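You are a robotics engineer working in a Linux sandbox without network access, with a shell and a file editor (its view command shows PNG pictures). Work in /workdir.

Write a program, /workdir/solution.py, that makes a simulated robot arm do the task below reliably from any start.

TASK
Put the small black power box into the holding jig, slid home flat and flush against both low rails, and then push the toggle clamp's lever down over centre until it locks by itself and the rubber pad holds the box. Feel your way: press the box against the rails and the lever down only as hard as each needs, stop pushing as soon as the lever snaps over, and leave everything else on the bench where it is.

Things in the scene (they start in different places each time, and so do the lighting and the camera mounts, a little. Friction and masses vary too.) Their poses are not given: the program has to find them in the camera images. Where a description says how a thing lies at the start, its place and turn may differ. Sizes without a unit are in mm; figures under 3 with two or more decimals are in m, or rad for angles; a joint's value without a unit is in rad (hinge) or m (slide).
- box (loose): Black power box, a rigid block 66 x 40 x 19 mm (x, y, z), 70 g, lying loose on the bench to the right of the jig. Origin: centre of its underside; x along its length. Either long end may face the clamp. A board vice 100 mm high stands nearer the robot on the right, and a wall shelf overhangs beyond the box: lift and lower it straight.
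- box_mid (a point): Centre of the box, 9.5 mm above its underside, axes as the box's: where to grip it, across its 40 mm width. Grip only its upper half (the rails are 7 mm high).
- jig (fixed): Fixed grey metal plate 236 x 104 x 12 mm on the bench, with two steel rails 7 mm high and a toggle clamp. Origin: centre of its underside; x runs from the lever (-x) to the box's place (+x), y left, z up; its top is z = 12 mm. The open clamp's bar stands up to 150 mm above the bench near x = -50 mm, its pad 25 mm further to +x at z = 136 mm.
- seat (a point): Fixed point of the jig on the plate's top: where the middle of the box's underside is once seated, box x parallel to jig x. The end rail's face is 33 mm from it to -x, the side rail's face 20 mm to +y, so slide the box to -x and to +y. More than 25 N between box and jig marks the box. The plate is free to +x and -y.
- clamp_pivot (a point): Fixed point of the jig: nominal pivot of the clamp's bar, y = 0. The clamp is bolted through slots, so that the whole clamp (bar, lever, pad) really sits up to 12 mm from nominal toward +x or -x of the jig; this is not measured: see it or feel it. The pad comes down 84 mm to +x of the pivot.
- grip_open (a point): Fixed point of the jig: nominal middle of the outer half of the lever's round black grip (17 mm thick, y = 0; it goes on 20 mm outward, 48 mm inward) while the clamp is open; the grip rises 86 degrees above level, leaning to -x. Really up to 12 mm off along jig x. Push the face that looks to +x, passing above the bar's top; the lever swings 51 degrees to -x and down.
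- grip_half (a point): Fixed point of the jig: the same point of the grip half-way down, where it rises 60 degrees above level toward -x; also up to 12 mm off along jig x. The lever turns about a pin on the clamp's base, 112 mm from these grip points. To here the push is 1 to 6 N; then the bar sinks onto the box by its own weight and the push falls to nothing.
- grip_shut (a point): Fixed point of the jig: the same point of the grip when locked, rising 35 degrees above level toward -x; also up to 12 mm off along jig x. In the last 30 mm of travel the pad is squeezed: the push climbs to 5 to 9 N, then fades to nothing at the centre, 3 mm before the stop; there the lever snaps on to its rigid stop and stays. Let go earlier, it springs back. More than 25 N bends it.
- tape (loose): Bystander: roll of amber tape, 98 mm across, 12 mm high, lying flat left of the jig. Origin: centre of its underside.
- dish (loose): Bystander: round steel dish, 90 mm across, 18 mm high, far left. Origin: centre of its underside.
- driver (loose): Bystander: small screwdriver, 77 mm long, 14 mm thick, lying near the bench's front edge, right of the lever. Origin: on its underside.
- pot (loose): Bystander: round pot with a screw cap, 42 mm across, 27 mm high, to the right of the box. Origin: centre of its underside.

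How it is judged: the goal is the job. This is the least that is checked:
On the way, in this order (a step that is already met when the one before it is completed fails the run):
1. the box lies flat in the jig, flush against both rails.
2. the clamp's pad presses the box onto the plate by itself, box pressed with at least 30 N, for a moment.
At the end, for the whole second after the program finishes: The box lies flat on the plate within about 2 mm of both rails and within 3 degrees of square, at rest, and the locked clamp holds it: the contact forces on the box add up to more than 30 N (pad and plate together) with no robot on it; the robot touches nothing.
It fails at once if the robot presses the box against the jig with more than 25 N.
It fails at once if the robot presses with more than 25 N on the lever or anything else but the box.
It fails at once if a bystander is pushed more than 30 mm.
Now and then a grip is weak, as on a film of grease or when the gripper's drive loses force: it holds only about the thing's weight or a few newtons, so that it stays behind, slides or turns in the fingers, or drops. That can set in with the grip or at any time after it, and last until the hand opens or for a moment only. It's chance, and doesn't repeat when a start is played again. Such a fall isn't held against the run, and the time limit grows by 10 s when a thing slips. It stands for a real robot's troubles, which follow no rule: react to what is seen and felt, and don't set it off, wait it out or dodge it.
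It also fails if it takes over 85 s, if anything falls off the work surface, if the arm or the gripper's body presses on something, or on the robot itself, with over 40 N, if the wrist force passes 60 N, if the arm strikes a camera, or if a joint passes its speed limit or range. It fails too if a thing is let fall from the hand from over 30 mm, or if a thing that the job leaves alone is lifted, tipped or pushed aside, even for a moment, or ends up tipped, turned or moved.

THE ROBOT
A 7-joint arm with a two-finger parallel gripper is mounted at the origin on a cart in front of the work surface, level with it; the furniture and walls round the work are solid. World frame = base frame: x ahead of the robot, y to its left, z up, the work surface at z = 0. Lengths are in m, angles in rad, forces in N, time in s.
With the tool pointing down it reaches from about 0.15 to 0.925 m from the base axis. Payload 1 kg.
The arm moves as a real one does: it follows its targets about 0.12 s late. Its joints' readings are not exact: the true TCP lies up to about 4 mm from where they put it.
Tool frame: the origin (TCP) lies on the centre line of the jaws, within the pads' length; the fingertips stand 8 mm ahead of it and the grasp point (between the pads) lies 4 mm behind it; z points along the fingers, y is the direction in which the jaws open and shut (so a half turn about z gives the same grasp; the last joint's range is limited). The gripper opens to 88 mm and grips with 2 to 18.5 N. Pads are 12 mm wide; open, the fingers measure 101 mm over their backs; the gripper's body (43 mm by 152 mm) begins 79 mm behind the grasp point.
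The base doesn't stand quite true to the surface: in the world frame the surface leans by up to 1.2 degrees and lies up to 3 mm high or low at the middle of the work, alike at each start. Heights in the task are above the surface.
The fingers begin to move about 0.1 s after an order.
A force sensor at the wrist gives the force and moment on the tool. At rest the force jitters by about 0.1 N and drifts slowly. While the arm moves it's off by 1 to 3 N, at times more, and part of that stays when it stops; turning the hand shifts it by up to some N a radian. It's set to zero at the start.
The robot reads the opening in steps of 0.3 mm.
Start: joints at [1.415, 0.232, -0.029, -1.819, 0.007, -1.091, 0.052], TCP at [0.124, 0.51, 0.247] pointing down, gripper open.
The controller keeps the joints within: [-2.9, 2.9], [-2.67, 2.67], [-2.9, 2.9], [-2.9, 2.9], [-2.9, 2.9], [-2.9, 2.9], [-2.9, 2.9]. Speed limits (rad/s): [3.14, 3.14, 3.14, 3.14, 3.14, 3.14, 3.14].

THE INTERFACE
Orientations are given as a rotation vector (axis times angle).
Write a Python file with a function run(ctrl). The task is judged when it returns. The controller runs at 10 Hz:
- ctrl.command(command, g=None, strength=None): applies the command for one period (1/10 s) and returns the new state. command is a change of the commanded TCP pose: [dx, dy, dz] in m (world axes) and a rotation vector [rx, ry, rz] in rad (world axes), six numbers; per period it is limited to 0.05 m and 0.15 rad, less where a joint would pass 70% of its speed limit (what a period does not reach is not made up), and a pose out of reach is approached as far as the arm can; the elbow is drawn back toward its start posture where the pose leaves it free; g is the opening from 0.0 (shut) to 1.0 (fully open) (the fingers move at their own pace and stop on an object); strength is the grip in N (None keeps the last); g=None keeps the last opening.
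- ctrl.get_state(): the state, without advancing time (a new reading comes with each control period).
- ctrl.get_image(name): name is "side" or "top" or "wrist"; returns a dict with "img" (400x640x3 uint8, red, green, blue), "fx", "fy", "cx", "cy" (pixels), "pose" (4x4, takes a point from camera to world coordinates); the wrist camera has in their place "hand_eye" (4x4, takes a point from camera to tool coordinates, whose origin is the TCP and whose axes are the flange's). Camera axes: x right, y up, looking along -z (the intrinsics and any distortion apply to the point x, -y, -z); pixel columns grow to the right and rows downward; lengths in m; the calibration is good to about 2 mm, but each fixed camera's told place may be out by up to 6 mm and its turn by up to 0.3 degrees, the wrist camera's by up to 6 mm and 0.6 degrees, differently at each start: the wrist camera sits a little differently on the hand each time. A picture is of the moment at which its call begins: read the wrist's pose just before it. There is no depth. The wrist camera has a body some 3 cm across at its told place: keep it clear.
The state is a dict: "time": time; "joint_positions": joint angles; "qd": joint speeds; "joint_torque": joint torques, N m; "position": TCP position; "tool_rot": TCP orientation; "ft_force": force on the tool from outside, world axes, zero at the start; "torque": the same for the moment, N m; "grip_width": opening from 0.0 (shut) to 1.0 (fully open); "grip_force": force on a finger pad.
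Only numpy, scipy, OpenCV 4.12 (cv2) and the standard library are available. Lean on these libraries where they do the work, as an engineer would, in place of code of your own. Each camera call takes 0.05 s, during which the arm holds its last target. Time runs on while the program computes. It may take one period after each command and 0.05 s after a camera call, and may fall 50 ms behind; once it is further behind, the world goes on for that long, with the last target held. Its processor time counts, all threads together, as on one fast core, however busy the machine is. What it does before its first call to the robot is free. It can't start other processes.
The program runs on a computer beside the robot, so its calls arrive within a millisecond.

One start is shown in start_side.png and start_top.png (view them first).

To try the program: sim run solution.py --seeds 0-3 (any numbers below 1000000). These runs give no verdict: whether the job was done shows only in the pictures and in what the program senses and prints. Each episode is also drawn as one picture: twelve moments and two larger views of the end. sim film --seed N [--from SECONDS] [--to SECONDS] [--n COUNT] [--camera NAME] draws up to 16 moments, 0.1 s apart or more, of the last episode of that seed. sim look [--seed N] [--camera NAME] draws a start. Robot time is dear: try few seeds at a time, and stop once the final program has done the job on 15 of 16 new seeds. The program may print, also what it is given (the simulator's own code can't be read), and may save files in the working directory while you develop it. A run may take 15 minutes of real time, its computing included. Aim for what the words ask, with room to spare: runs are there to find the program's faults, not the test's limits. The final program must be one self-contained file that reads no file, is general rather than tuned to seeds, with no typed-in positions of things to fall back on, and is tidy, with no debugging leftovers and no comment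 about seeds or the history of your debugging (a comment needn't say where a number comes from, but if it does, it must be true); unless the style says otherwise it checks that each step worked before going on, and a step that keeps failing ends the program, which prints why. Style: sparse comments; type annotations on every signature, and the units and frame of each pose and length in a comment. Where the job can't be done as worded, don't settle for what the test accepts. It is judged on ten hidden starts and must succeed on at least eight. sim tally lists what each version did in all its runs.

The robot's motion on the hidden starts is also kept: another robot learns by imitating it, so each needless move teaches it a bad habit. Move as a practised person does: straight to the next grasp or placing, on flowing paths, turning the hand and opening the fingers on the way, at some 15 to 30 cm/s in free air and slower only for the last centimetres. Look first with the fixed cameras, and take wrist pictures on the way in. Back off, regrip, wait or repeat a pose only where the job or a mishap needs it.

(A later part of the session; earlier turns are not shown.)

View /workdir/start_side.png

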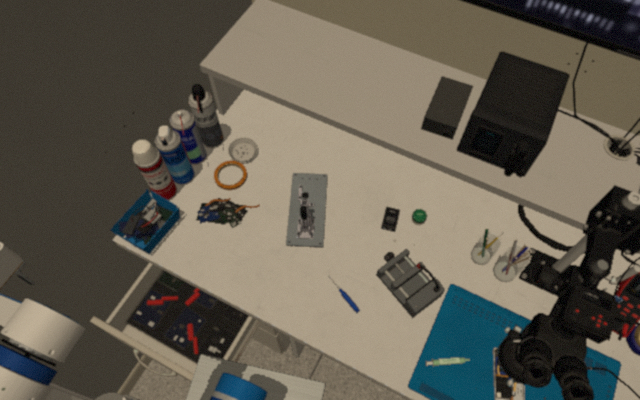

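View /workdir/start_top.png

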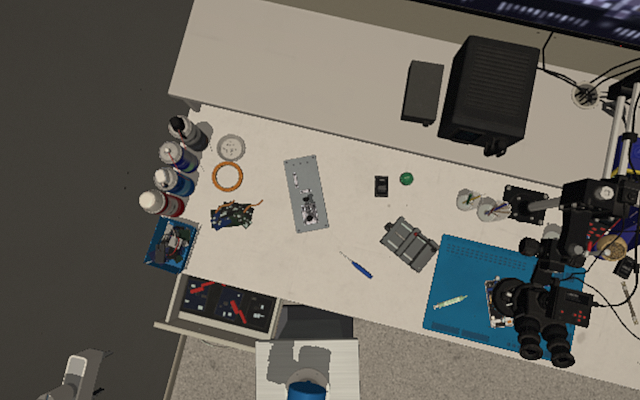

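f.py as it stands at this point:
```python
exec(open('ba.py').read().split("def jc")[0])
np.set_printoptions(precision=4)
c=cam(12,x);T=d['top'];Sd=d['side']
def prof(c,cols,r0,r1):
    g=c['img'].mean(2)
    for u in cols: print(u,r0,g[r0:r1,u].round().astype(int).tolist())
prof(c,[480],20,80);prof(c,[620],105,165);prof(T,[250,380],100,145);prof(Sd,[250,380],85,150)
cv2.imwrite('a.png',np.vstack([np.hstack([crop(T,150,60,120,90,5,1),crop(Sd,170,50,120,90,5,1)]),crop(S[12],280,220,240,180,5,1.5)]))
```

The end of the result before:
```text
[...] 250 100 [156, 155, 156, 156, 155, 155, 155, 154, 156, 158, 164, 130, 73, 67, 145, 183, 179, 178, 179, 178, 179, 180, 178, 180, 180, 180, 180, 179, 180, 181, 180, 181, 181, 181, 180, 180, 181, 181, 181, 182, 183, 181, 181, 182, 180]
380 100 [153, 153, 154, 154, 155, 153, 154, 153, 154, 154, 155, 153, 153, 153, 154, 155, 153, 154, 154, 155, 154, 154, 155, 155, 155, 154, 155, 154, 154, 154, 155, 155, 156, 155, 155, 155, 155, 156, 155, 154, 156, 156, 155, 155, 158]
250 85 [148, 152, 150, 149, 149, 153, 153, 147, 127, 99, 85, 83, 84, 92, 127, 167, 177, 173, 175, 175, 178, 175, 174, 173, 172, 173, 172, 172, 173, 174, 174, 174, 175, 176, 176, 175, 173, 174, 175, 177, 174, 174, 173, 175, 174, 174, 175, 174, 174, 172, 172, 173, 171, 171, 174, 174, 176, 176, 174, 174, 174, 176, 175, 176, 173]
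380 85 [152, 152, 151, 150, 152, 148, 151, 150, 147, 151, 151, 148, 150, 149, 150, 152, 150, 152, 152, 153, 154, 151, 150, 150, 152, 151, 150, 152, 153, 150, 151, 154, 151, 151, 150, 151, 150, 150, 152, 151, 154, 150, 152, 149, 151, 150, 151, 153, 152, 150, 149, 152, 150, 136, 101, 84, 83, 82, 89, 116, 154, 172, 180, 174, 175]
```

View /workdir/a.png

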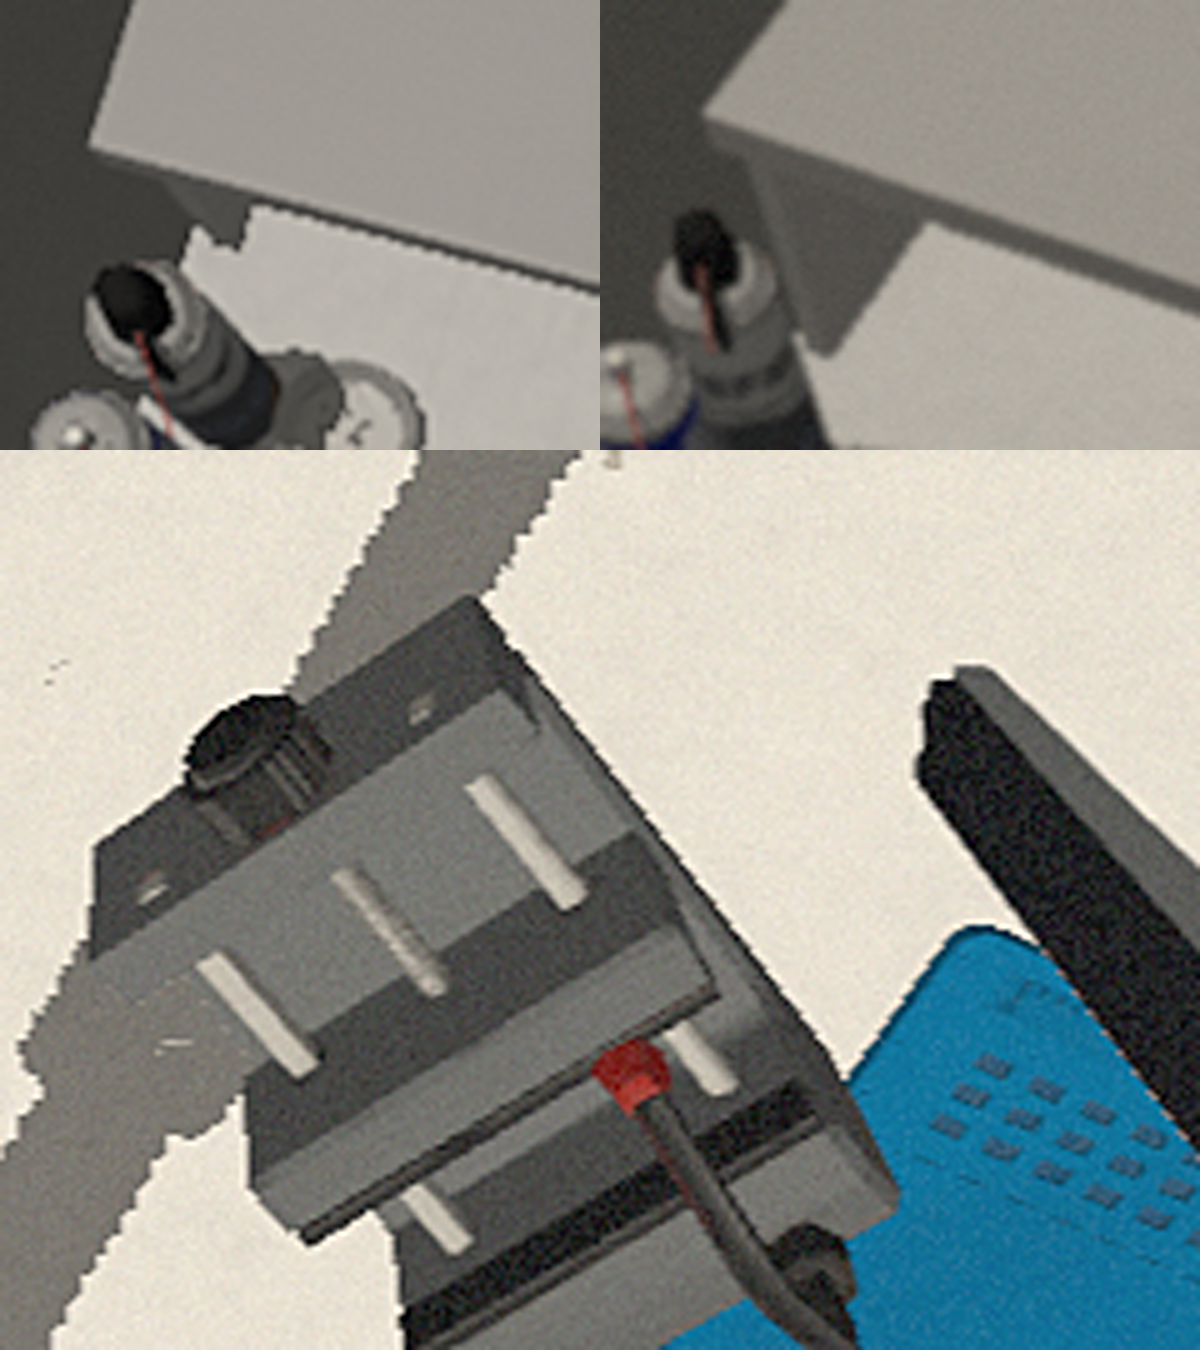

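```bash
cd /workdir; cat > f.py <<'E'
exec(open('ba.py').read().split("def jc")[0])
np.set_printoptions(precision=4)
c=cam(12,x);T=d['top'];Sd=d['side'];c2=cam(13,x)
for nm,L in (('top edge',[(c,[(480,33.5),(620,116.5)]),(T,[(250,111.2),(168.0,89.3)]),(Sd,[(250,93.3),(380,138.5)])]),('low edge',[(c,[(480,62.5),(620,144.4)]),(T,[(250,113.7)]),(Sd,[(250,98.9),(380,144.2)])])):
  for z in (.15,.17,.19,.21):
    print(nm,z,[[round(float(p[0]-.255*p[1]),4) for p in (hit(cc,u,v,z) for u,v in pp)] for cc,pp in L])
print('vice',tri([(T,250+752/5,130+458/5),(Sd,260+737/5,150+468/5)]),tri([(T,250+826/5,130+548/5),(Sd,260+798/5,150+545/5),(c,280+630/5,220+620/5)]), tri([(T,250+688/5,130+505/5),(Sd,260+652/5,150+505/5),(c,280+245/5,220+290/5)]),tri([(T,250+752/5,130+458/5),(c,280+505/5,220+240/5)]))
E
python3 f.py | tail -9
```

```text
top edge 0.15 [[0.7928, 0.7908], [0.7948, 0.7978], [0.8208, 0.8175]]
top edge 0.17 [[0.7864, 0.7846], [0.7894, 0.7923], [0.8059, 0.8026]]
top edge 0.19 [[0.7801, 0.7785], [0.7839, 0.7868], [0.7909, 0.7877]]
top edge 0.21 [[0.7738, 0.7723], [0.7785, 0.7813], [0.776, 0.7728]]
low edge 0.15 [[0.7802, 0.7778], [0.7875], [0.8014, 0.7989]]
low edge 0.17 [[0.7751, 0.7729], [0.7822], [0.7868, 0.7843]]
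low edge 0.19 [[0.77, 0.768], [0.7768], [0.7722, 0.7697]]
low edge 0.21 [[0.7648, 0.7631], [0.7715], [0.7576, 0.7552]]
vice [ 0.5261 -0.3009  0.0189] [ 0.4666 -0.3326  0.0703] [ 0.4954 -0.2571  0.0247] [ 0.5251 -0.2983  0.0431]
```

```bash
cd /workdir; cat > solution.py <<'E'
"""Seat the power box in the jig and lock the toggle clamp on it.

Lengths are in m, angles in rad, forces in N. A pose is a 4x4 matrix taking points from a
thing's own frame to the frame named beside it. "World" is the base frame as the joints read it.
"""
from dataclasses import dataclass
from typing import Any, Callable, Iterator, Sequence

import cv2
import numpy as np
from scipy.optimize import least_squares, linprog
from scipy.spatial.transform import Rotation

Array = np.ndarray
MM = 1e-3
DEG = np.pi / 180
PERIOD = 0.1  # s

# Box frame, m.
BOX = np.array([66, 40, 19]) * MM
BOX_BEVEL = 0.5 * MM
GRIP_HEIGHT = 10.5 * MM  # fingertips above the underside

# Jig frame, m.
PLATE = np.array([236, 104, 12]) * MM
SEAT = np.array([45, 0, 12]) * MM
RAILS = np.array([[3.5, 12, -17.5, 17.5], [23, 72, 20, 28.5]]) * MM  # x from, to, y from, to
RAIL_TOP = 19 * MM
MARKS = MM * np.array([  # the plate's holes, then the rails' screw heads
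    [110, 43, 12], [110, -43, 12], [-110, 43, 12], [-110, -43, 12],
    [98, 22, 12], [98, 0, 12], [98, -22, 12],
    [7.5, 12, 20], [7.5, -12, 20], [29, 24.3, 20], [65, 24.3, 20]])
SET_DOWN = SEAT + np.array([4, -4, 0]) * MM
CARRY_HEIGHT = 27 * MM  # of the box's underside
CLAMP_BERTH = 110 * MM  # the TCP passes the open clamp at least this far to -y

# Clamp at its nominal place: jig frame, m; the lever's angle is its rise above -x, rad.
LEVER_PIN = np.array([-74.5, 0, 48]) * MM
LEVER_ARM, GRIP_RADIUS = 112 * MM, 8.5 * MM
LEVER_OPEN, LEVER_SHUT = 86 * DEG, 35 * DEG
OPEN_PAD = np.array([-25, 0, 136]) * MM
PAD_RADIUS, PAD_THICKNESS = 9.5 * MM, 12 * MM
SHELF_HEIGHT = 0.2  # above the bench, m

# Tool frame, m.
STROKE = 88 * MM
TIP_AHEAD, TIP_HALF_WIDTH = 8 * MM, 5.5 * MM
PAD_CORNER = np.array([4.7, 44.2, 8]) * MM  # of an open finger, on the camera's side
BODY_HALF, BODY_SPAN = np.array([21.5, 76]) * MM, (-83 * MM, -150 * MM)
CAMERA_RADIUS = 18 * MM
READY_GAP = 56 * MM

FAST, CARRY, SLOW = 0.28, 0.18, 0.06  # m/s
ACCELERATION = 0.7  # m/s^2
TURN_RADIUS = 0.25  # m of path that one rad of turn counts for
GRIP_FORCE, SEAT_FORCE, FORCE_LIMIT = 16.0, 3.0, 16.0
ATTEMPTS = 4


class Failure(Exception):
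    """The job cannot go on."""


class Mishap(Exception):
    """The box has to be picked up again."""


# ---------------------------------------------------------------- geometry

def frame(at: Sequence[float] = (0, 0, 0), turn: Sequence[float] = (0, 0, 0)) -> Array:
    """Pose from a position (m) and a rotation vector (rad)."""
    pose = np.eye(4)
    pose[:3, :3] = cv2.Rodrigues(np.array(turn, float))[0]
    pose[:3, 3] = at
    return pose


def nudged(pose: Array, change: Array) -> Array:
    """The pose shifted (m) and turned (rad) along its own axes."""
    return pose @ frame(change[:3], change[3:6])


def apply(pose: Array, points: Array) -> Array:
    return np.asarray(points) @ pose[:3, :3].T + pose[:3, 3]


def inv(pose: Array) -> Array:
    return np.linalg.inv(pose)


def heading(pose: Array) -> float:
    return float(np.arctan2(pose[1, 0], pose[0, 0]))


def hand_down(at: Sequence[float], yaw: float = 0.0, lean: float = 0.0) -> Array:
    """Tool pose with the TCP at `at` (m), pointing down, the wrist leaning to -x by `lean` (rad)."""
    return frame(at, (0, 0, yaw)) @ frame(turn=(0, -lean, 0)) @ frame(turn=(np.pi, 0, 0))


def raised(pose: Array, height: float) -> Array:
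    """The pose moved up by `height` (m) along the z of the frame it is given in."""
    return frame((0, 0, height)) @ pose


def corners(xs: Sequence[float], ys: Sequence[float], zs: Sequence[float]) -> Array:
    return np.array([[x, y, z] for x in xs for y in ys for z in zs])


BOX_CORNERS = corners(*zip(BOX * [-0.5, -0.5, 0] + BOX_BEVEL, BOX * [0.5, 0.5, 1] - BOX_BEVEL))


def resting_pose(x: float, y: float, yaw: float) -> Array:
    """Pose in which the box comes to rest over (x, y) on the bench, plate and rails (jig frame)."""
    level = frame((x, y, 0), (0, 0, yaw))
    reach = BOX[:2] / 2 - 1.5 * MM
    sole = corners(np.linspace(-1, 1, 17) * reach[0], np.linspace(-1, 1, 13) * reach[1], [0])
    px, py, _ = apply(level, sole).T
    ground = np.where((abs(px) < PLATE[0] / 2) & (abs(py) < PLATE[1] / 2), PLATE[2], 0.0)
    for x0, x1, y0, y1 in RAILS:
        ground[(px > x0) & (px < x1) & (py > y0) & (py < y1)] = RAIL_TOP
    if np.ptp(ground) == 0:
        return raised(level, ground[0])
    plane = np.c_[np.ones(len(sole)), sole[:, :2]]
    z, slope_x, slope_y = linprog([1, 0, 0], A_ub=-plane, b_ub=-ground, bounds=(None, None)).x
    return level @ frame((0, 0, z), np.arctan([slope_y, -slope_x, 0]))


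def lever_axis(angle: float) -> Array:
    return np.array([-np.cos(angle), 0, np.sin(angle)])


def lever_face(angle: float) -> Array:
    """Outward normal of the pushed face, jig frame."""
    return np.array([np.sin(angle), 0, np.cos(angle)])


# ---------------------------------------------------------------- vision

@dataclass
class View:
    """One picture. The camera's pose in the world is carrier @ mount."""
    colour: Array  # log brightness
    grey: Array  # log brightness
    lens: Array  # 3x3, camera frame to homogeneous pixels
    carrier: Array
    mount: Array
    clear: Array  # 1 where no finger is in the way

    def matrix(self, pose: Array) -> Array:
        """3x4 projection for points in the frame whose world pose is given."""
        return self.lens @ (inv(self.carrier @ self.mount) @ pose)[:3]


def make_view(picture: dict, carrier: Array, mount: Array, gap: float | None = None) -> View:
    """`gap` is the opening of the fingers (m) if the picture is the wrist camera's."""
    levels = np.log(np.arange(256, dtype=np.float32) + 8)
    image = np.ascontiguousarray(picture["img"])
    grey = cv2.LUT(cv2.cvtColor(image, cv2.COLOR_RGB2GRAY), levels)
    lens = np.array([[picture["fx"], 0, -picture["cx"]], [0, -picture["fy"], -picture["cy"]], [0, 0, -1]])
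    view = View(cv2.LUT(image, levels), cv2.GaussianBlur(grey, (0, 0), 0.6), lens, carrier, mount,
                np.ones(grey.shape, np.float32))
    if gap is not None:
        finger = MM * np.r_[corners((-7, 9), (-2, 9), [10]), corners((-13, 15), (-2, 25), [-70])]
        for side in (1, -1):
            pixels = project(view.matrix(carrier), (finger + [0, gap / 2, 0]) * [1, side, 1])
            cv2.fillConvexPoly(view.clear, cv2.convexHull(pixels.astype(np.int32)), 0)
    return view


def project(matrix: Array, points: Array) -> Array:
    seen = points @ matrix[:, :3].T + matrix[:, 3]
    return seen[..., :2] / seen[..., 2:]


def sample(image: Array, pixels: Array) -> Array:
    """Image values at an (n, m, 2) array of pixels; 0 outside the picture."""
    return cv2.remap(image, pixels.astype(np.float32), None, cv2.INTER_LINEAR)


def plan_grid(view: View, plane: Array, half: Sequence[float], cell: float) -> tuple[Array, tuple[int, int]]:
    """Homography to pixels from a grid of `cell` (m) centred on a plane (world pose), and its size."""
    nx, ny = (int(round(h / cell)) for h in half)
    to_plane = np.array([[cell, 0, -nx * cell], [0, cell, -ny * cell], [0, 0, 0], [0, 0, 1]])
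    return view.matrix(plane) @ to_plane, (2 * nx + 1, 2 * ny + 1)


def warp(image: Array, grid: tuple[Array, tuple[int, int]]) -> Array:
    return cv2.warpPerspective(image, *grid, flags=cv2.INTER_LINEAR | cv2.WARP_INVERSE_MAP)


def rectangle_score(plan: Array, size: Array, dark: bool) -> Array:
    """How well all four sides of a rectangle (size in cells) show around each cell."""
    score = np.ones(plan.shape[:2], np.float32)
    cap = 0.8 if dark else 0.15
    for axis in (0, 1):
        slope = np.clip(cv2.Sobel(plan, cv2.CV_32F, 1 - axis, axis, scale=0.25), -cap, cap) / cap
        run = int(0.85 * size[1 - axis]) | 1
        slope = cv2.blur(slope, (run, 1) if axis else (1, run))
        for side in (1, -1):
            edge = np.maximum(side * slope, 0) if dark else np.sqrt(cv2.transform(slope ** 2, np.ones((1, 3)) / 3))
            score *= np.roll(edge, -side * int(round(size[axis] / 2)), axis=1 - axis)
    return score ** 0.25


def find_rectangle(view: View, plane: Array, reach: float, size: Array, dark: bool,
                   yaws: Array, cell: float) -> tuple[Array, float]:
    """World pose and score of the best rectangle (size in m) within `reach` (m) of a plane's origin."""
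    best, best_score = plane, 0.0
    margin = np.ceil(size / 2 / cell).astype(int) + 2
    for yaw in yaws:
        turned = plane @ frame(turn=(0, 0, yaw))
        plan = warp(view.grey if dark else view.colour, plan_grid(view, turned, reach + margin * cell, cell))
        scores = rectangle_score(plan, size / cell, dark)[margin[1]:-margin[1], margin[0]:-margin[0]]
        _, score, _, peak = cv2.minMaxLoc(scores)
        if score > best_score:
            shift = (np.array(peak) - np.array(scores.shape[::-1]) // 2) * cell
            best, best_score = turned @ frame((*shift, 0)), score
    return best, best_score


def find_jig(view: View) -> tuple[Array, float]:
    """World pose and score of the jig, sought where the camera looks at the bench."""
    origin, axis = view.mount[:3, 3], view.mount[:3, 2]
    plane = frame(origin - axis * (origin[2] - PLATE[2]) / axis[2])
    top, _ = find_rectangle(view, plane, 0.25, PLATE[:2], False, np.arange(-44, 45, 4) * DEG, 4 * MM)
    top, score = find_rectangle(view, top, 0.01, PLATE[:2], False, np.arange(-3, 4) * DEG, 2 * MM)
    return raised(top, -PLATE[2]), score


def find_box(view: View, plane: Array, reach: float, turn: float, cell: float) -> tuple[Array, float]:
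    """World pose and score of the box's dark outline, within `turn` (rad) of a plane's heading."""
    size = BOX[:2] + [1 * MM, 2 * MM]
    rough, _ = find_rectangle(view, plane, reach, size, True, np.arange(-turn, turn + 1e-6, 7.5 * DEG), cell)
    return find_rectangle(view, rough, 2 * cell, size, True, np.arange(-4, 5, 2) * DEG, cell / 2)


def find_shelf(view: View, jig: Array) -> Array:
    """World pose of the shelf's front edge, a thin dark band: y along it, x into the shelf."""
    cell, half = 2 * MM, (0.14, 0.18)
    best, best_score = None, 0.15
    for yaw in np.arange(-30, 31) * DEG:
        plane = frame((jig[0, 3] + half[0], jig[1, 3] - 0.08, SHELF_HEIGHT), (0, 0, yaw))
        plan = warp(view.grey, plan_grid(view, plane, half, cell))[::4]
        band = np.median(np.minimum(plan[:, :-8], plan[:, 8:]) - plan[:, 4:-4], axis=0)
        if band.max() > best_score:
            best, best_score = plane @ frame(((band.argmax() + 5.5) * cell - half[0], 0, 0)), band.max()
    if best is None:
        raise Failure("the shelf's edge is not to be seen")
    return best


def find_marks(view: View, jig: Array, reach: float) -> tuple[Array, Array]:
    """Indices and pixels of the jig's dark round marks, sought within `reach` (m) as a pattern."""
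    cell, ring = 0.6 * MM, 9
    grid = plan_grid(view, raised(jig, PLATE[2]), PLATE[:2] / 2 + reach + 6 * MM, cell)
    plan = cv2.GaussianBlur(warp(view.grey, grid), (0, 0), 1.3)
    rim = cv2.circle(np.zeros((2 * ring + 1,) * 2, np.uint8), (ring, ring), ring, 1)
    usable = cv2.erode(warp(view.clear, grid), rim) > 0.99
    spots = np.maximum(cv2.erode(plan, rim) - plan, 0) * usable
    expected = cv2.perspectiveTransform(project(view.matrix(jig), MARKS)[None], inv(grid[0]))[0]
    expected = np.round(expected).astype(int)

    def window(image: Array, centre: Array, half: int) -> Array:
        return cv2.getRectSubPix(image, (2 * half + 1,) * 2, (float(centre[0]), float(centre[1])))

    span = int(reach / cell)
    loose = cv2.blur(cv2.dilate(np.minimum(spots, 0.4), np.ones((5, 5))), (5, 5))
    shift = np.array(cv2.minMaxLoc(sum(window(loose, e, span) for e in expected))[3]) - span
    found, cells = [], []
    for index, centre in enumerate(expected + shift):
        _, depth, _, peak = cv2.minMaxLoc(window(spots, centre, 4))
        if depth > 0.15:
            centre = centre + peak - 4
            blob = cv2.moments(np.maximum(window(spots, centre, 7) - 0.4 * depth, 0))
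            found.append(index)
            cells.append(centre - 7 + np.array([blob["m10"], blob["m01"]]) / blob["m00"])
    if len(found) < 3:
        return np.zeros(0, int), np.zeros((0, 2))
    return np.array(found), cv2.perspectiveTransform(np.array([cells]), grid[0])[0]


def find_pad_corners(views: list[View]) -> Array:
    """Pixels of the open pads' tips. Over several pictures only the fingers stay dark."""
    still = np.max([view.grey for view in views], axis=0)
    zoom, half, found = 4, 24, []
    for side in (1, -1):
        centre = np.round(project(views[0].matrix(views[0].carrier), PAD_CORNER * [1, side, 1]))
        patch = np.exp(cv2.getRectSubPix(still, (2 * half + 1,) * 2, tuple(centre)))
        patch = cv2.resize(patch, None, fx=zoom, fy=zoom, interpolation=cv2.INTER_CUBIC)
        dark = patch < (np.percentile(patch, 2) + np.percentile(patch, 75)) / 2
        _, labels, stats, _ = cv2.connectedComponentsWithStats(dark.astype(np.uint8))
        rows, columns = np.nonzero(labels == 1 + stats[1:, cv2.CC_STAT_AREA].argmax())
        outward = -side * columns - 0.7 * rows
        tip = outward > outward.max() - 1.5
        found.append(centre - half + (np.array([columns[tip].mean(), rows[tip].mean()]) + 0.5) / zoom - 0.5)
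    return np.array(found)


def outline(matrix: Array, body: Array) -> tuple[Array, Array]:
    """Points along the silhouette of a convex body, and their outward normals in the picture."""
    pixels = project(matrix, body)
    hull = cv2.convexHull(pixels.astype(np.float32), returnPoints=False).ravel()
    points, normals = [], []
    for a, b in zip(hull, np.roll(hull, -1)):
        along = pixels[b] - pixels[a]
        length = np.hypot(*along) + 1e-9
        count = max(1, int(length / 5))
        points.append(body[a] + np.linspace(0, 1, count + 2)[1:-1, None] * (body[b] - body[a]))
        normals.append(np.tile([along[1] / length, -along[0] / length], (count, 1)))
    return np.concatenate(points), np.concatenate(normals)


def find_clamp_shift(views: list[View], jig: Array) -> float:
    """How far the clamp sits from nominal along jig x (m), from its black grip and pad."""
    circle = np.arange(0, 360, 30) * DEG
    ball = np.array([[np.cos(a) * np.cos(b), np.sin(a) * np.cos(b), np.sin(b)] for a in circle for b in circle])
    grip = np.concatenate([LEVER_PIN + (LEVER_ARM + d) * lever_axis(LEVER_OPEN) + GRIP_RADIUS * ball
                           for d in (-40 * MM, 12 * MM)])
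    pad = OPEN_PAD + [[side * PAD_THICKNESS / 2, PAD_RADIUS * np.cos(a), PAD_RADIUS * np.sin(a)]
                      for a in circle for side in (1, -1)]
    shifts = np.arange(-14, 14.1, 0.5) * MM
    score = np.zeros(len(shifts))
    for view in views:
        matrix = view.matrix(jig)
        for body in (grip, pad):
            points, normals = outline(matrix, body)
            pixels = project(matrix, points + shifts[:, None, None] * [1, 0, 0])
            step = sample(view.grey, pixels + 1.5 * normals) - sample(view.grey, pixels - 1.5 * normals)
            score += (np.clip(step, 0, 1.2) * (sample(view.clear, pixels + 1.5 * normals) > 0.99)).sum(axis=1)
    if score.max() < 1.3 * np.median(score) + 10:
        raise Failure("the open clamp is not to be seen")
    return float(shifts[score.argmax()])


def fit_box(views: list[View], bases: list[Array], guess: Array, doubt: Array,
            reaches: Sequence[int] = (8, 4, 2)) -> tuple[Array, float]:
    """Fit the box's silhouette. Its pose is in a frame whose world pose in each view is in `bases`.

    `doubt` is the guess's spread along and about the box's axes (m, rad), `reaches` are in pixels.
    Returns the pose and the share of the visible outline that agrees with it.
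    """
    matrices = [view.matrix(base) for view, base in zip(views, bases)]
    change, share = np.zeros(6), 0.0
    for reach in reaches:
        steps = np.arange(-reach - 1, reach + 1.1, 0.5)
        rows, visible = [], 0
        for view, matrix in zip(views, matrices):
            posed = matrix @ nudged(guess, change)
            points, normals = outline(posed, BOX_CORNERS)
            pixels = project(posed, points)
            probes = pixels[:, None] + steps[:, None] * normals[:, None]
            profile = sample(view.grey, probes)
            rise = profile[:, 4:] - profile[:, :-4]
            peak = rise.max(axis=1)
            weight = np.maximum(rise - 0.6 * peak[:, None], 0) + 1e-9
            weight *= abs(np.arange(rise.shape[1]) - rise.argmax(axis=1)[:, None]) <= 3
            offset = weight @ steps[2:-2] / weight.sum(axis=1)
            clear = sample(view.clear, probes).min(axis=1) > 0.99
            keep = clear & (peak > 0.25)
            visible += clear.sum()
            rows.append((matrix, points[keep], normals[keep], (pixels + offset[:, None] * normals)[keep]))
        if sum(len(row[1]) for row in rows) < 15:
            return guess, 0.0

        def misfit(scaled: Array) -> Array:
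            pose = nudged(guess, scaled * doubt)
            return np.concatenate([((project(m @ pose, p) - seen) * n).sum(axis=1) for m, p, n, seen in rows])

        fit = least_squares(lambda scaled: np.r_[np.arcsinh(2 * misfit(scaled)) / 2, scaled],
                            change / doubt, method="lm", ftol=1e-3)
        change = fit.x * doubt
        share = (abs(misfit(fit.x)) < 1.2).sum() / visible
    return nudged(guess, change), float(share)


class Scene:
    """What is known of the jig, the shelf and the wrist camera's mount."""

    def __init__(self, jig: Array, shelf: Array) -> None:
        self.jig = self.rough_jig = jig  # world
        self.shelf = self.rough_shelf = shelf  # world
        self.mount = self.told_mount = np.eye(4)  # tool frame
        self.clamp_shift = 0.0  # along jig x, m
        self.pad_pixels = np.zeros((0, 2))
        self.sightings: list[tuple[View, Array, Array]] = []
        self.change = np.zeros(12)

    def note_marks(self, view: View, reach: float) -> None:
        indices, pixels = find_marks(view, self.jig, reach)
        if len(indices):
            self.sightings.append((view, indices, pixels))

    def adjust(self) -> None:
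        """Fit the jig's pose and the camera's mount to all marks and fingertips seen so far."""
        if len(self.sightings) < 2:
            raise Failure("the wrist camera does not find the jig's holes")
        doubt = np.array([10 * MM, 10 * MM, 5 * MM, DEG, DEG, 2 * DEG, *[4 * MM] * 3, *[0.4 * DEG] * 3])
        to_tool = np.concatenate([np.tile(inv(view.carrier), (len(i), 1, 1)) for view, i, _ in self.sightings])
        marks = MARKS[np.concatenate([i for _, i, _ in self.sightings])]
        seen = np.concatenate([pixels for _, _, pixels in self.sightings] + [self.pad_pixels])
        pads = PAD_CORNER * np.array([[1, 1, 1], [1, -1, 1]])
        weight = np.r_[np.where(marks[:, 2] > PLATE[2] + MM, 0.7, 2.0), 4.0, 4.0][:, None]
        lens = self.sightings[0][0].lens

        def misfit(scaled: Array) -> Array:
            change = scaled * doubt
            world = apply(nudged(self.rough_jig, change[:6]), marks)
            tool = np.einsum("nij,nj->ni", to_tool[:, :3, :3], world) + to_tool[:, :3, 3]
            return project(lens @ inv(nudged(self.told_mount, change[6:]))[:3], np.r_[tool, pads]) - seen

        fit = least_squares(lambda scaled: np.r_[np.arcsinh(weight * misfit(scaled)).ravel(), scaled],
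                            self.change / doubt, method="lm", ftol=1e-4)
        error = np.hypot(*misfit(fit.x).T)
        if np.median(error) > 1.5 or error[-2:].max() > 3:
            raise Failure("the wrist pictures do not agree on the jig and the fingertips")
        self.change = fit.x * doubt
        self.jig = nudged(self.rough_jig, self.change[:6])
        self.mount = nudged(self.told_mount, self.change[6:])
        self.shelf = frame(self.jig[:3, 3] - self.rough_jig[:3, 3]) @ self.rough_shelf

    def current(self, views: list[View]) -> list[View]:
        """The wrist views, brought up to date with the fitted mount."""
        for view in views:
            view.mount = self.mount
        return views

    def shelf_gap(self, tool: Array) -> float:
        """Level distance (m) from the shelf's edge to the camera or hand, for a tool pose (jig frame)."""
        pose = inv(self.shelf) @ self.jig @ tool
        body = corners(*zip(-BODY_HALF, BODY_HALF), BODY_SPAN)
        return -max(apply(pose, body)[:, 0].max(), apply(pose, self.told_mount[:3, 3])[0] + CAMERA_RADIUS)

    def pad_gap(self, tool: Array) -> float:
        """Distance (m) from the open clamp's pad to the back of the hand, for a tool pose (jig frame)."""
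        corner = OPEN_PAD + [self.clamp_shift + PAD_THICKNESS / 2, 0, PAD_RADIUS]
        return -apply(inv(tool), corner)[0] - BODY_HALF[0]


# ---------------------------------------------------------------- motion

class Arm:
    """Keeps the commanded tool pose (world) and moves it along smooth paths."""

    def __init__(self, ctrl: Any) -> None:
        self.ctrl = ctrl
        self.state = ctrl.get_state()
        self.target = self.pose
        self.speed = 0.0  # m/s
        self.opening = STROKE  # ordered, m

    @property
    def pose(self) -> Array:
        return frame(self.state["position"], self.state["tool_rot"])

    @property
    def gap(self) -> float:
        return self.state["grip_width"] * STROKE

    @property
    def force(self) -> Array:
        return np.asarray(self.state["ft_force"])

    def step(self, target: Array) -> None:
        shift = target[:3, 3] - self.target[:3, 3]
        turn = Rotation.from_matrix(target[:3, :3] @ self.target[:3, :3].T).as_rotvec()
        self.state = self.ctrl.command(np.r_[shift, turn], g=self.opening / STROKE, strength=GRIP_FORCE)
        self.target, self.speed = target, float(np.linalg.norm(shift)) / PERIOD

    def hold(self, periods: int = 1) -> None:
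        for _ in range(periods):
            self.step(self.target)

    def wait_for(self, done: Callable[[], bool], periods: int) -> bool:
        for _ in range(periods):
            if done():
                return True
            self.hold()
        return done()

    def plan(self, legs: list[tuple[Array, float, float]], end_speed: float) -> list[Array]:
        """One world pose per period along legs of (world pose, speed in m/s, corner rounding in m)."""
        flip = frame(turn=(np.pi, 0, 0))[:3, :3]
        knots = np.array([np.r_[pose[:3, 3], TURN_RADIUS * Rotation.from_matrix(pose[:3, :3] @ flip).as_euler("ZYX")]
                          for pose in [self.target] + [leg[0] for leg in legs]])
        lengths = np.linalg.norm(np.diff(knots, axis=0), axis=1) + 1e-9
        t = np.linspace(0, 1, 25)[1:, None]
        points, limits, before = [knots[:1]], [[max(self.speed, 0.01)]], 0.0
        for i, (_, speed, rounding) in enumerate(legs):
            corner, start = knots[i + 1], points[-1][-1]
            rounding = min(rounding, lengths[i] - before, 0.7 * lengths[i + 1]) if i + 1 < len(legs) else 0.0
            entry = corner + (knots[i] - corner) * rounding / lengths[i]
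            points.append(start + t * (entry - start))
            limits.append(np.full(len(t), speed))
            if rounding > 0:
                out = corner + (knots[i + 2] - corner) * rounding / lengths[i + 1]
                points.append((1 - t) ** 2 * entry + 2 * t * (1 - t) * corner + t ** 2 * out)
                bend = np.linalg.norm(entry + out - 2 * corner) + 1e-9
                limits.append(np.full(len(t), min(max(speed, legs[i + 1][1]), rounding * np.sqrt(2 * ACCELERATION / bend))))
            before = rounding
        path, speeds = np.concatenate(points), np.concatenate(limits)
        ds = np.linalg.norm(np.diff(path, axis=0), axis=1) + 1e-9
        speeds[-1] = end_speed
        for i in range(len(ds)):
            speeds[i + 1] = min(speeds[i + 1], np.sqrt(speeds[i] ** 2 + 2 * ACCELERATION * ds[i]))
        for i in reversed(range(len(ds))):
            speeds[i] = min(speeds[i], np.sqrt(speeds[i + 1] ** 2 + 2 * ACCELERATION * ds[i]))
        times = np.r_[0, np.cumsum(2 * ds / (speeds[1:] + speeds[:-1]))]
        ticks = np.linspace(0, times[-1], max(1, round(times[-1] / PERIOD)) + 1)[1:]
        poses = []
        for row in np.array([np.interp(ticks, times, column) for column in path.T]).T:
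            poses.append(frame(row[:3]))
            poses[-1][:3, :3] = Rotation.from_euler("ZYX", row[3:] / TURN_RADIUS).as_matrix() @ flip
        return poses

    def travel(self, legs: list[tuple[Array, float, float]], end_speed: float = 0.0) -> Iterator[int]:
        """Move through free air, yielding after each period how many are left."""
        poses, calm = self.plan(legs, end_speed), self.force
        for i, pose in enumerate(poses):
            self.step(pose)
            if np.linalg.norm(self.force - calm) > FORCE_LIMIT:
                self.step(poses[max(i - 2, 0)])
                raise Failure("the hand met something on its way")
            yield len(poses) - 1 - i

    def move(self, legs: list[tuple[Array, float, float]], end_speed: float = 0.0) -> None:
        for _ in self.travel(legs, end_speed):
            pass


# ---------------------------------------------------------------- the job

def grasp_pose(lean: float) -> Array:
    """Tool pose in the box frame."""
    tips = (0, 0, GRIP_HEIGHT + TIP_HALF_WIDTH * np.sin(lean))
    return hand_down(tips, lean=lean) @ frame((0, 0, -TIP_AHEAD))


class Job:
    def __init__(self, ctrl: Any) -> None:
        self.ctrl = ctrl
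        self.arm = Arm(ctrl)
        self.scene, self.box = self.survey()  # box: jig frame
        self.held = np.eye(4)  # the box in the tool frame

    def survey(self) -> tuple[Scene, Array]:
        """Find the jig, the shelf and the box (jig frame) with a fixed camera."""
        for name in ("top", "side"):
            picture = self.ctrl.get_image(name)
            view = make_view(picture, np.eye(4), np.asarray(picture["pose"]))
            jig, jig_score = find_jig(view)
            right_of_jig = frame(jig[:3, 3] + [0, -0.24, 0.8 * BOX[2]], (0, 0, heading(jig)))
            box, box_score = find_box(view, right_of_jig, 0.18, 82.5 * DEG, 3 * MM)
            if jig_score > 0.5 and box_score > 0.35:
                box = inv(jig) @ box
                return Scene(jig, find_shelf(view, jig)), resting_pose(*box[:2, 3], heading(box))
        raise Failure("the fixed cameras do not show the jig and the box")

    def look(self) -> View:
        self.arm.state = self.ctrl.get_state()
        picture = self.ctrl.get_image("wrist")
        self.scene.told_mount = np.asarray(picture["hand_eye"])
        mount = nudged(self.scene.told_mount, self.scene.change[6:])
        return make_view(picture, self.arm.pose, mount, self.arm.gap)

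    def tool(self) -> Array:
        """The tool's measured pose in the jig frame."""
        return inv(self.scene.jig) @ self.arm.pose

    def legs(self, *legs: tuple[Array, float, float]) -> list[tuple[Array, float, float]]:
        """Legs given in the jig frame, in the world frame."""
        return [(self.scene.jig @ pose, speed, rounding) for pose, speed, rounding in legs]

    def choose_grasp(self) -> Array:
        """The most upright grasp (box frame) that keeps the camera off the shelf, here and at the seat."""
        best, best_room = grasp_pose(0), -np.inf
        for lean in np.arange(0, 21) * DEG:
            grasp = grasp_pose(lean)
            shelf = min(self.scene.shelf_gap(box @ grasp) for box in (self.box, frame(SET_DOWN)))
            room = min(shelf - 12 * MM, self.scene.pad_gap(frame(SEAT) @ grasp) - 6 * MM, 0)
            if room > best_room:
                best, best_room = grasp, room
        if best_room < -6 * MM:
            raise Failure("no grasp keeps the hand clear of both the shelf and the clamp")
        return best

    def locate_box(self, views: list[View], near: Array, reach: float, turn: float) -> None:
        """Find the resting box within `reach` (m) and `turn` (rad) of a pose (jig frame)."""
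        jig = self.scene.jig
        views = self.scene.current(views)
        plane = jig @ frame(near[:3, 3] + [0, 0, 0.7 * BOX[2]], (0, 0, heading(near)))
        rough = inv(jig) @ find_box(views[-1], plane, reach, turn, 3 * MM)[0]
        guess = resting_pose(*rough[:2, 3], heading(rough))
        doubt = np.array([10 * MM, 10 * MM, 0.5 * MM, 0.2 * DEG, 0.2 * DEG, 10 * DEG])
        self.box, share = fit_box(views, [jig] * len(views), guess, doubt)
        print('DBG box', self.box[:3, 3] / MM, heading(self.box) / DEG, share)
        if share < 0.6:
            raise Failure("the wrist camera does not find the box")

    def reach_in(self) -> None:
        """Swing in over the jig and down toward the box, measuring everything on the way."""
        arm, scene = self.arm, self.scene
        first = self.look()
        over_box = self.box @ self.choose_grasp()
        x, y = over_box[:2, 3]
        yaw = 0.7 * heading(over_box) + 0.3 * heading(self.tool())
        over_jig = hand_down((np.clip(x - 0.04, -0.09, -0.03), 0.05, 0.24), yaw)
        height = max(0.15, 0.23 + 0.35 * y) - over_box[2, 3]
        legs = self.legs((over_jig, FAST, 0.25), (raised(over_box, height), FAST, 0.06),
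                         (raised(over_box, 0.085), FAST, 0))
        views, last = [], np.array([np.inf] * 3)
        for left in arm.travel(legs, end_speed=0.13):
            at = self.tool()[:3, 3]
            if at[1] < 0.2 and np.linalg.norm(at - last) > 0.06 and left > 2:
                views.append(self.look())
                scene.note_marks(views[-1], 22 * MM)
                last = at
            elif left == 2:
                scene.pad_pixels = find_pad_corners(views)
                scene.adjust()
                arm.opening = READY_GAP
            elif left == 1:
                scene.clamp_shift = find_clamp_shift(scene.current(views), scene.jig)
        print('DBG', len(views), [len(s[1]) for s in scene.sightings], scene.change[:3] / MM, scene.change[3:6] / DEG, scene.change[6:9] / MM, scene.change[9:] / DEG, 'clamp', scene.clamp_shift)
        self.locate_box(views[-2:] + [self.look()], self.box, 15 * MM, 7.5 * DEG)

    def pick(self) -> None:
        arm = self.arm
        grasp = self.choose_grasp()
        print('DBG lean', np.degrees(np.arcsin(grasp[0, 2])), self.scene.shelf_gap(self.box @ grasp), self.scene.shelf_gap(frame(SET_DOWN) @ grasp))
        arm.opening = READY_GAP
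        arm.move(self.legs((self.box @ raised(grasp, 0.03), 0.15, 0.015), (self.box @ grasp, SLOW, 0)))
        arm.opening = 0.0
        arm.wait_for(lambda: arm.state["grip_force"] > 0.5 * GRIP_FORCE, 8)
        self.held = inv(grasp)

    def carry(self) -> None:
        arm = self.arm
        grasp = inv(self.held)
        start = self.box @ grasp
        lifted = raised(start, CARRY_HEIGHT - self.box[2, 3])
        goal = frame(SET_DOWN) @ grasp
        over_goal = raised(goal, CARRY_HEIGHT - SET_DOWN[2])
        legs = [(lifted, CARRY, 0.012)]
        if lifted[0, 3] < over_goal[0, 3] - 0.01:
            corner = over_goal.copy()
            corner[1, 3] = -CLAMP_BERTH
            legs.append((corner, CARRY, 0.04))
        legs += [(over_goal, CARRY, 0.01), (raised(goal, 4 * MM), SLOW, 0)]
        for left in arm.travel(self.legs(*legs), 0.02):
            if left in (2, 5, 8):
                view = self.look()
                self.scene.note_marks(view, 4 * MM)
                held, share = fit_box([view], [view.carrier], self.held, np.array([5 * MM, 0.3 * MM, 3 * MM, 0.3 * DEG, 5 * DEG, 0.5 * DEG]))
                d = grasp @ held
                print('DBG held', d[:3, 3] / MM, Rotation.from_matrix(d[:3, :3]).as_rotvec() / DEG, share)
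        self.scene.adjust()

    def seat(self) -> None:
        arm, jig = self.arm, self.scene.jig
        calm = arm.force
        for axis, sign in ((2, -1), (0, -1), (1, 1)):
            for i in range(30):
                arm.step(frame(jig[:3, axis] * sign * 0.4 * MM) @ arm.target)
                f = jig[:3, :3].T @ (arm.force - calm)
                print('DBG', axis, ((inv(jig) @ arm.target @ self.held)[:3, 3] - SEAT) / MM, ((self.tool() @ self.held)[:3, 3] - SEAT) / MM, f)
                if -sign * f[axis] > 4:
                    break
            for i in range(3):
                arm.hold()
                print('DBG hold', ((self.tool() @ self.held)[:3, 3] - SEAT) / MM, jig[:3, :3].T @ (arm.force - calm))
        arm.opening = READY_GAP
        arm.wait_for(lambda: arm.gap > BOX[1] + 6 * MM, 10)

    def push_pose(self, angle: float) -> Array:
        """Tool pose (jig frame) at which the shut fingertips touch the lever standing at `angle`."""
        contact = LEVER_PIN + LEVER_ARM * lever_axis(angle) + GRIP_RADIUS * lever_face(angle)
        return hand_down(contact + [self.scene.clamp_shift + TIP_HALF_WIDTH, 0, TIP_AHEAD])

    def clamp(self) -> None:
        arm, jig = self.arm, self.scene.jig
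        start = self.push_pose(LEVER_OPEN + 4 * DEG)
        here = self.tool()
        arm.move(self.legs((raised(here, 0.04), CARRY, 0)), 0.15)
        view = self.look()
        box, share = fit_box([view], [jig], frame(SEAT), np.array([5 * MM, 5 * MM, 0.5 * MM, 0.3 * DEG, 0.3 * DEG, 5 * DEG]))
        print('DBG seated', (box[:3, 3] - SEAT) / MM, heading(box) / DEG, share)
        arm.opening = 0.0
        arm.move(self.legs((raised(here, start[2, 3] + 0.008 - here[2, 3]), FAST, 0.05), (start, CARRY, 0)), 0.04)
        calm = arm.force
        angle = LEVER_OPEN + 4 * DEG
        while angle > 35.5 * DEG:
            angle -= (2 if angle > 52 * DEG else 0.6) * DEG
            arm.step(jig @ self.push_pose(angle))
            f = jig[:3, :3].T @ (arm.force - calm)
            print('DBG lever %.1f' % (angle / DEG), f, '%.1f' % (f @ lever_face(angle)), (self.tool() - self.push_pose(angle))[:3, 3] / MM)
            if np.linalg.norm(f) > FORCE_LIMIT:
                break
        arm.hold(3)
        print('DBG', jig[:3, :3].T @ (arm.force - calm))
        arm.move(self.legs((frame(0.04 * lever_face(angle)) @ self.push_pose(angle), CARRY, 0)))


def run(ctrl: Any) -> None:
    cv2.setNumThreads(1)
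    try:
        job = Job(ctrl)
        job.reach_in()
        job.pick()
        job.carry()
        job.seat()
        job.clamp()
    except Failure as why:
        print(f"stopped: {why}")
E
cat > harness.txt <<'E'

import pickle, time, os
np.set_printoptions(precision=2, suppress=True, linewidth=200)
_run = run
class Rec:
    def __init__(s, c): s.c=c; s.log=[]; s.pics=[]
    def get_state(s): return s.c.get_state()
    def command(s, cmd, g=None, strength=None):
        st=s.c.command(cmd,g=g,strength=strength); s.log.append((np.array(cmd),g,st)); return st
    def get_image(s,n):
        st=s.c.get_state(); p=s.c.get_image(n); s.pics.append((n,st,p)); return p
def run(ctrl):
    r=Rec(ctrl)
    try: _run(r)
    finally:
        os.makedirs('rec',exist_ok=True)
        key='%06d'%(abs(r.pics[0][2]['pose'][0,3])*1e8%1e6)
        print('rec',key); pickle.dump((r.log,r.pics),open(f'rec/{key}.pkl','wb'))
E
cat > go <<'E'
#!/bin/bash
cat solution.py harness.txt > dev.py; sim run dev.py --seeds $1
E
chmod +x go
cat > t2.py <<'E'
from solution import *
import pickle,time
T=pickle.load(open('probe.pkl','rb'))['top']
class C:
    def get_image(s,n): assert n=='top'; return dict(T,img=s.im)
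for k in range(1,61):
    c=C();c.im=cv2.imread(f'pics/look_{k}.png')[:,:,::-1];j=Job.__new__(Job);j.ctrl=c;t=time.process_time()
    sc,b=j.survey();print(k,'%.2f'%(time.process_time()-t),(b[:2,3]*1e3).round(),round(heading(b)/DEG),sc.shelf[:2,3].round(3),round(heading(sc.shelf)/DEG),round(sc.shelf[0,3]-.255*sc.shelf[1,3],3),end=' | ' if k%2 else '\n')
E
python3 t2.py
```

```text
1 0.19 [-204. -179.] 4 [0.799 0.012] -14 0.795 | 2 0.18 [ -75. -130.] 11 [ 0.755 -0.129] -13 0.788
3 0.18 [-132. -149.] -2 [ 0.779 -0.032] -14 0.787 | 4 0.18 [ -43. -165.] 0 [ 0.738 -0.083] -13 0.759
5 0.18 [ -72. -165.] 19 [ 0.759 -0.059] -14 0.774 | 6 0.20 [ -68. -235.] -19 [ 0.78  -0.033] -16 0.788
7 0.20 [ -29. -192.] 34 [0.796 0.023] -14 0.79 | 8 0.19 [ -94. -114.] -13 [ 0.749 -0.097] -13 0.774
9 0.19 [-103. -228.] -9 [0.79  0.006] -15 0.788 | 10 0.18 [ 109. -126.] 36 [ 0.768 -0.034] -13 0.777
11 0.21 [ -62. -124.] 15 [ 0.752 -0.048] -15 0.765 | 12 0.19 [  28. -128.] -15 [ 0.769 -0.034] -16 0.777
13 0.18 [ -25. -130.] 4 [ 0.782 -0.064] -14 0.798 | 14 0.19 [  34. -130.] 6 [ 0.748 -0.085] -13 0.769
15 0.21 [ -14. -169.] 28 [ 0.755 -0.124] -14 0.787 | 16 0.19 [  70. -104.] -2 [ 0.748 -0.149] -14 0.786
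17 0.18 [ -76. -111.] 2 [ 0.791 -0.023] -14 0.797 | 18 0.19 [  20. -162.] 10 [ 0.773 -0.032] -14 0.781
19 0.19 [   5. -144.] 43 [ 0.754 -0.082] -14 0.775 | 20 0.18 [ -21. -213.] 13 [0.784 0.034] -14 0.776
21 0.20 [  38. -127.] -2 [ 0.736 -0.08 ] -16 0.756 | 22 0.19 [  -9. -219.] 15 [ 0.756 -0.021] -15 0.762
23 0.20 [  68. -117.] 19 [ 0.768 -0.057] -17 0.783 | 24 0.19 [ -42. -188.] 15 [ 0.767 -0.11 ] -15 0.795
25 0.19 [  12. -211.] 17 [0.787 0.003] -16 0.786 | 26 0.16 [ -85. -188.] -11 [ 0.75  -0.081] -14 0.771
27 0.18 [ -59. -181.] 0 [0.79  0.004] -16 0.788 | 28 0.19 [ 146. -112.] 10 [0.782 0.011] -13 0.779
29 0.19 [ -32. -289.] 28 [ 0.762 -0.005] -15 0.763 | 30 0.19 [ -59. -174.] -13 [ 0.778 -0.056] -16 0.793
31 0.18 [ -17. -225.] -5 [ 0.774 -0.03 ] -15 0.782 | 32 0.22 [  47. -267.] -5 [ 0.756 -0.065] -15 0.772
33 0.18 [  47. -146.] -2 [ 0.742 -0.067] -14 0.759 | 34 0.13 [-136. -147.] 2 [ 0.772 -0.077] -13 0.792
35 0.14 [-158. -121.] 4 [ 0.775 -0.013] -15 0.778 | 36 0.13 [-111. -115.] 6 [ 0.748 -0.096] -14 0.772
37 0.13 [ -15. -319.] 6 [ 0.77  -0.006] -16 0.772 | 38 0.13 [  16. -251.] -15 [ 0.762 -0.038] -15 0.772
39 0.13 [ -81. -204.] 30 [ 0.787 -0.02 ] -14 0.793 | 40 0.13 [  40. -146.] -2 [ 0.766 -0.065] -16 0.783
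41 0.13 [  60. -311.] 12 [ 0.762 -0.001] -15 0.762 | 42 0.13 [ -43. -263.] -15 [ 0.741 -0.084] -16 0.763
43 0.14 [ -54. -128.] 19 [ 0.774 -0.05 ] -14 0.786 | 44 0.17 [ -59. -254.] 8 [ 0.779 -0.01 ] -14 0.782
45 0.15 [  17. -127.] 8 [ 0.732 -0.136] -14 0.766 | 46 0.16 [ -50. -124.] 15 [ 0.779 -0.085] -14 0.801
47 0.17 [  26. -205.] 15 [ 0.764 -0.121] -13 0.795 | 48 0.18 [-133. -114.] -37 [ 0.733 -0.121] -13 0.764
49 0.17 [  13. -144.] 13 [ 0.743 -0.133] -16 0.777 | 50 0.15 [ -92. -329.] 0 [ 0.765 -0.038] -16 0.774
51 0.15 [ -24. -153.] 36 [ 0.765 -0.086] -16 0.787 | 52 0.15 [  31. -239.] 42 [ 0.772 -0.015] -14 0.776
53 0.16 [-171. -153.] -22 [ 0.771 -0.072] -15 0.789 | 54 0.15 [-198. -218.] -18 [ 0.773 -0.006] -15 0.775
55 0.20 [   3. -177.] 13 [ 0.77  -0.039] -14 0.779 | 56 0.17 [ -80. -141.] -47 [ 0.732 -0.153] -13 0.771
57 0.19 [  34. -148.] -2 [ 0.763 -0.029] -14 0.77 | 58 0.20 [  -5. -130.] 15 [ 0.771 -0.033] -15 0.779
59 0.19 [  36. -190.] 6 [ 0.756 -0.013] -14 0.759 | 60 0.20 [ -44. -180.] 2 [ 0.779 -0.039] -15 0.788
```

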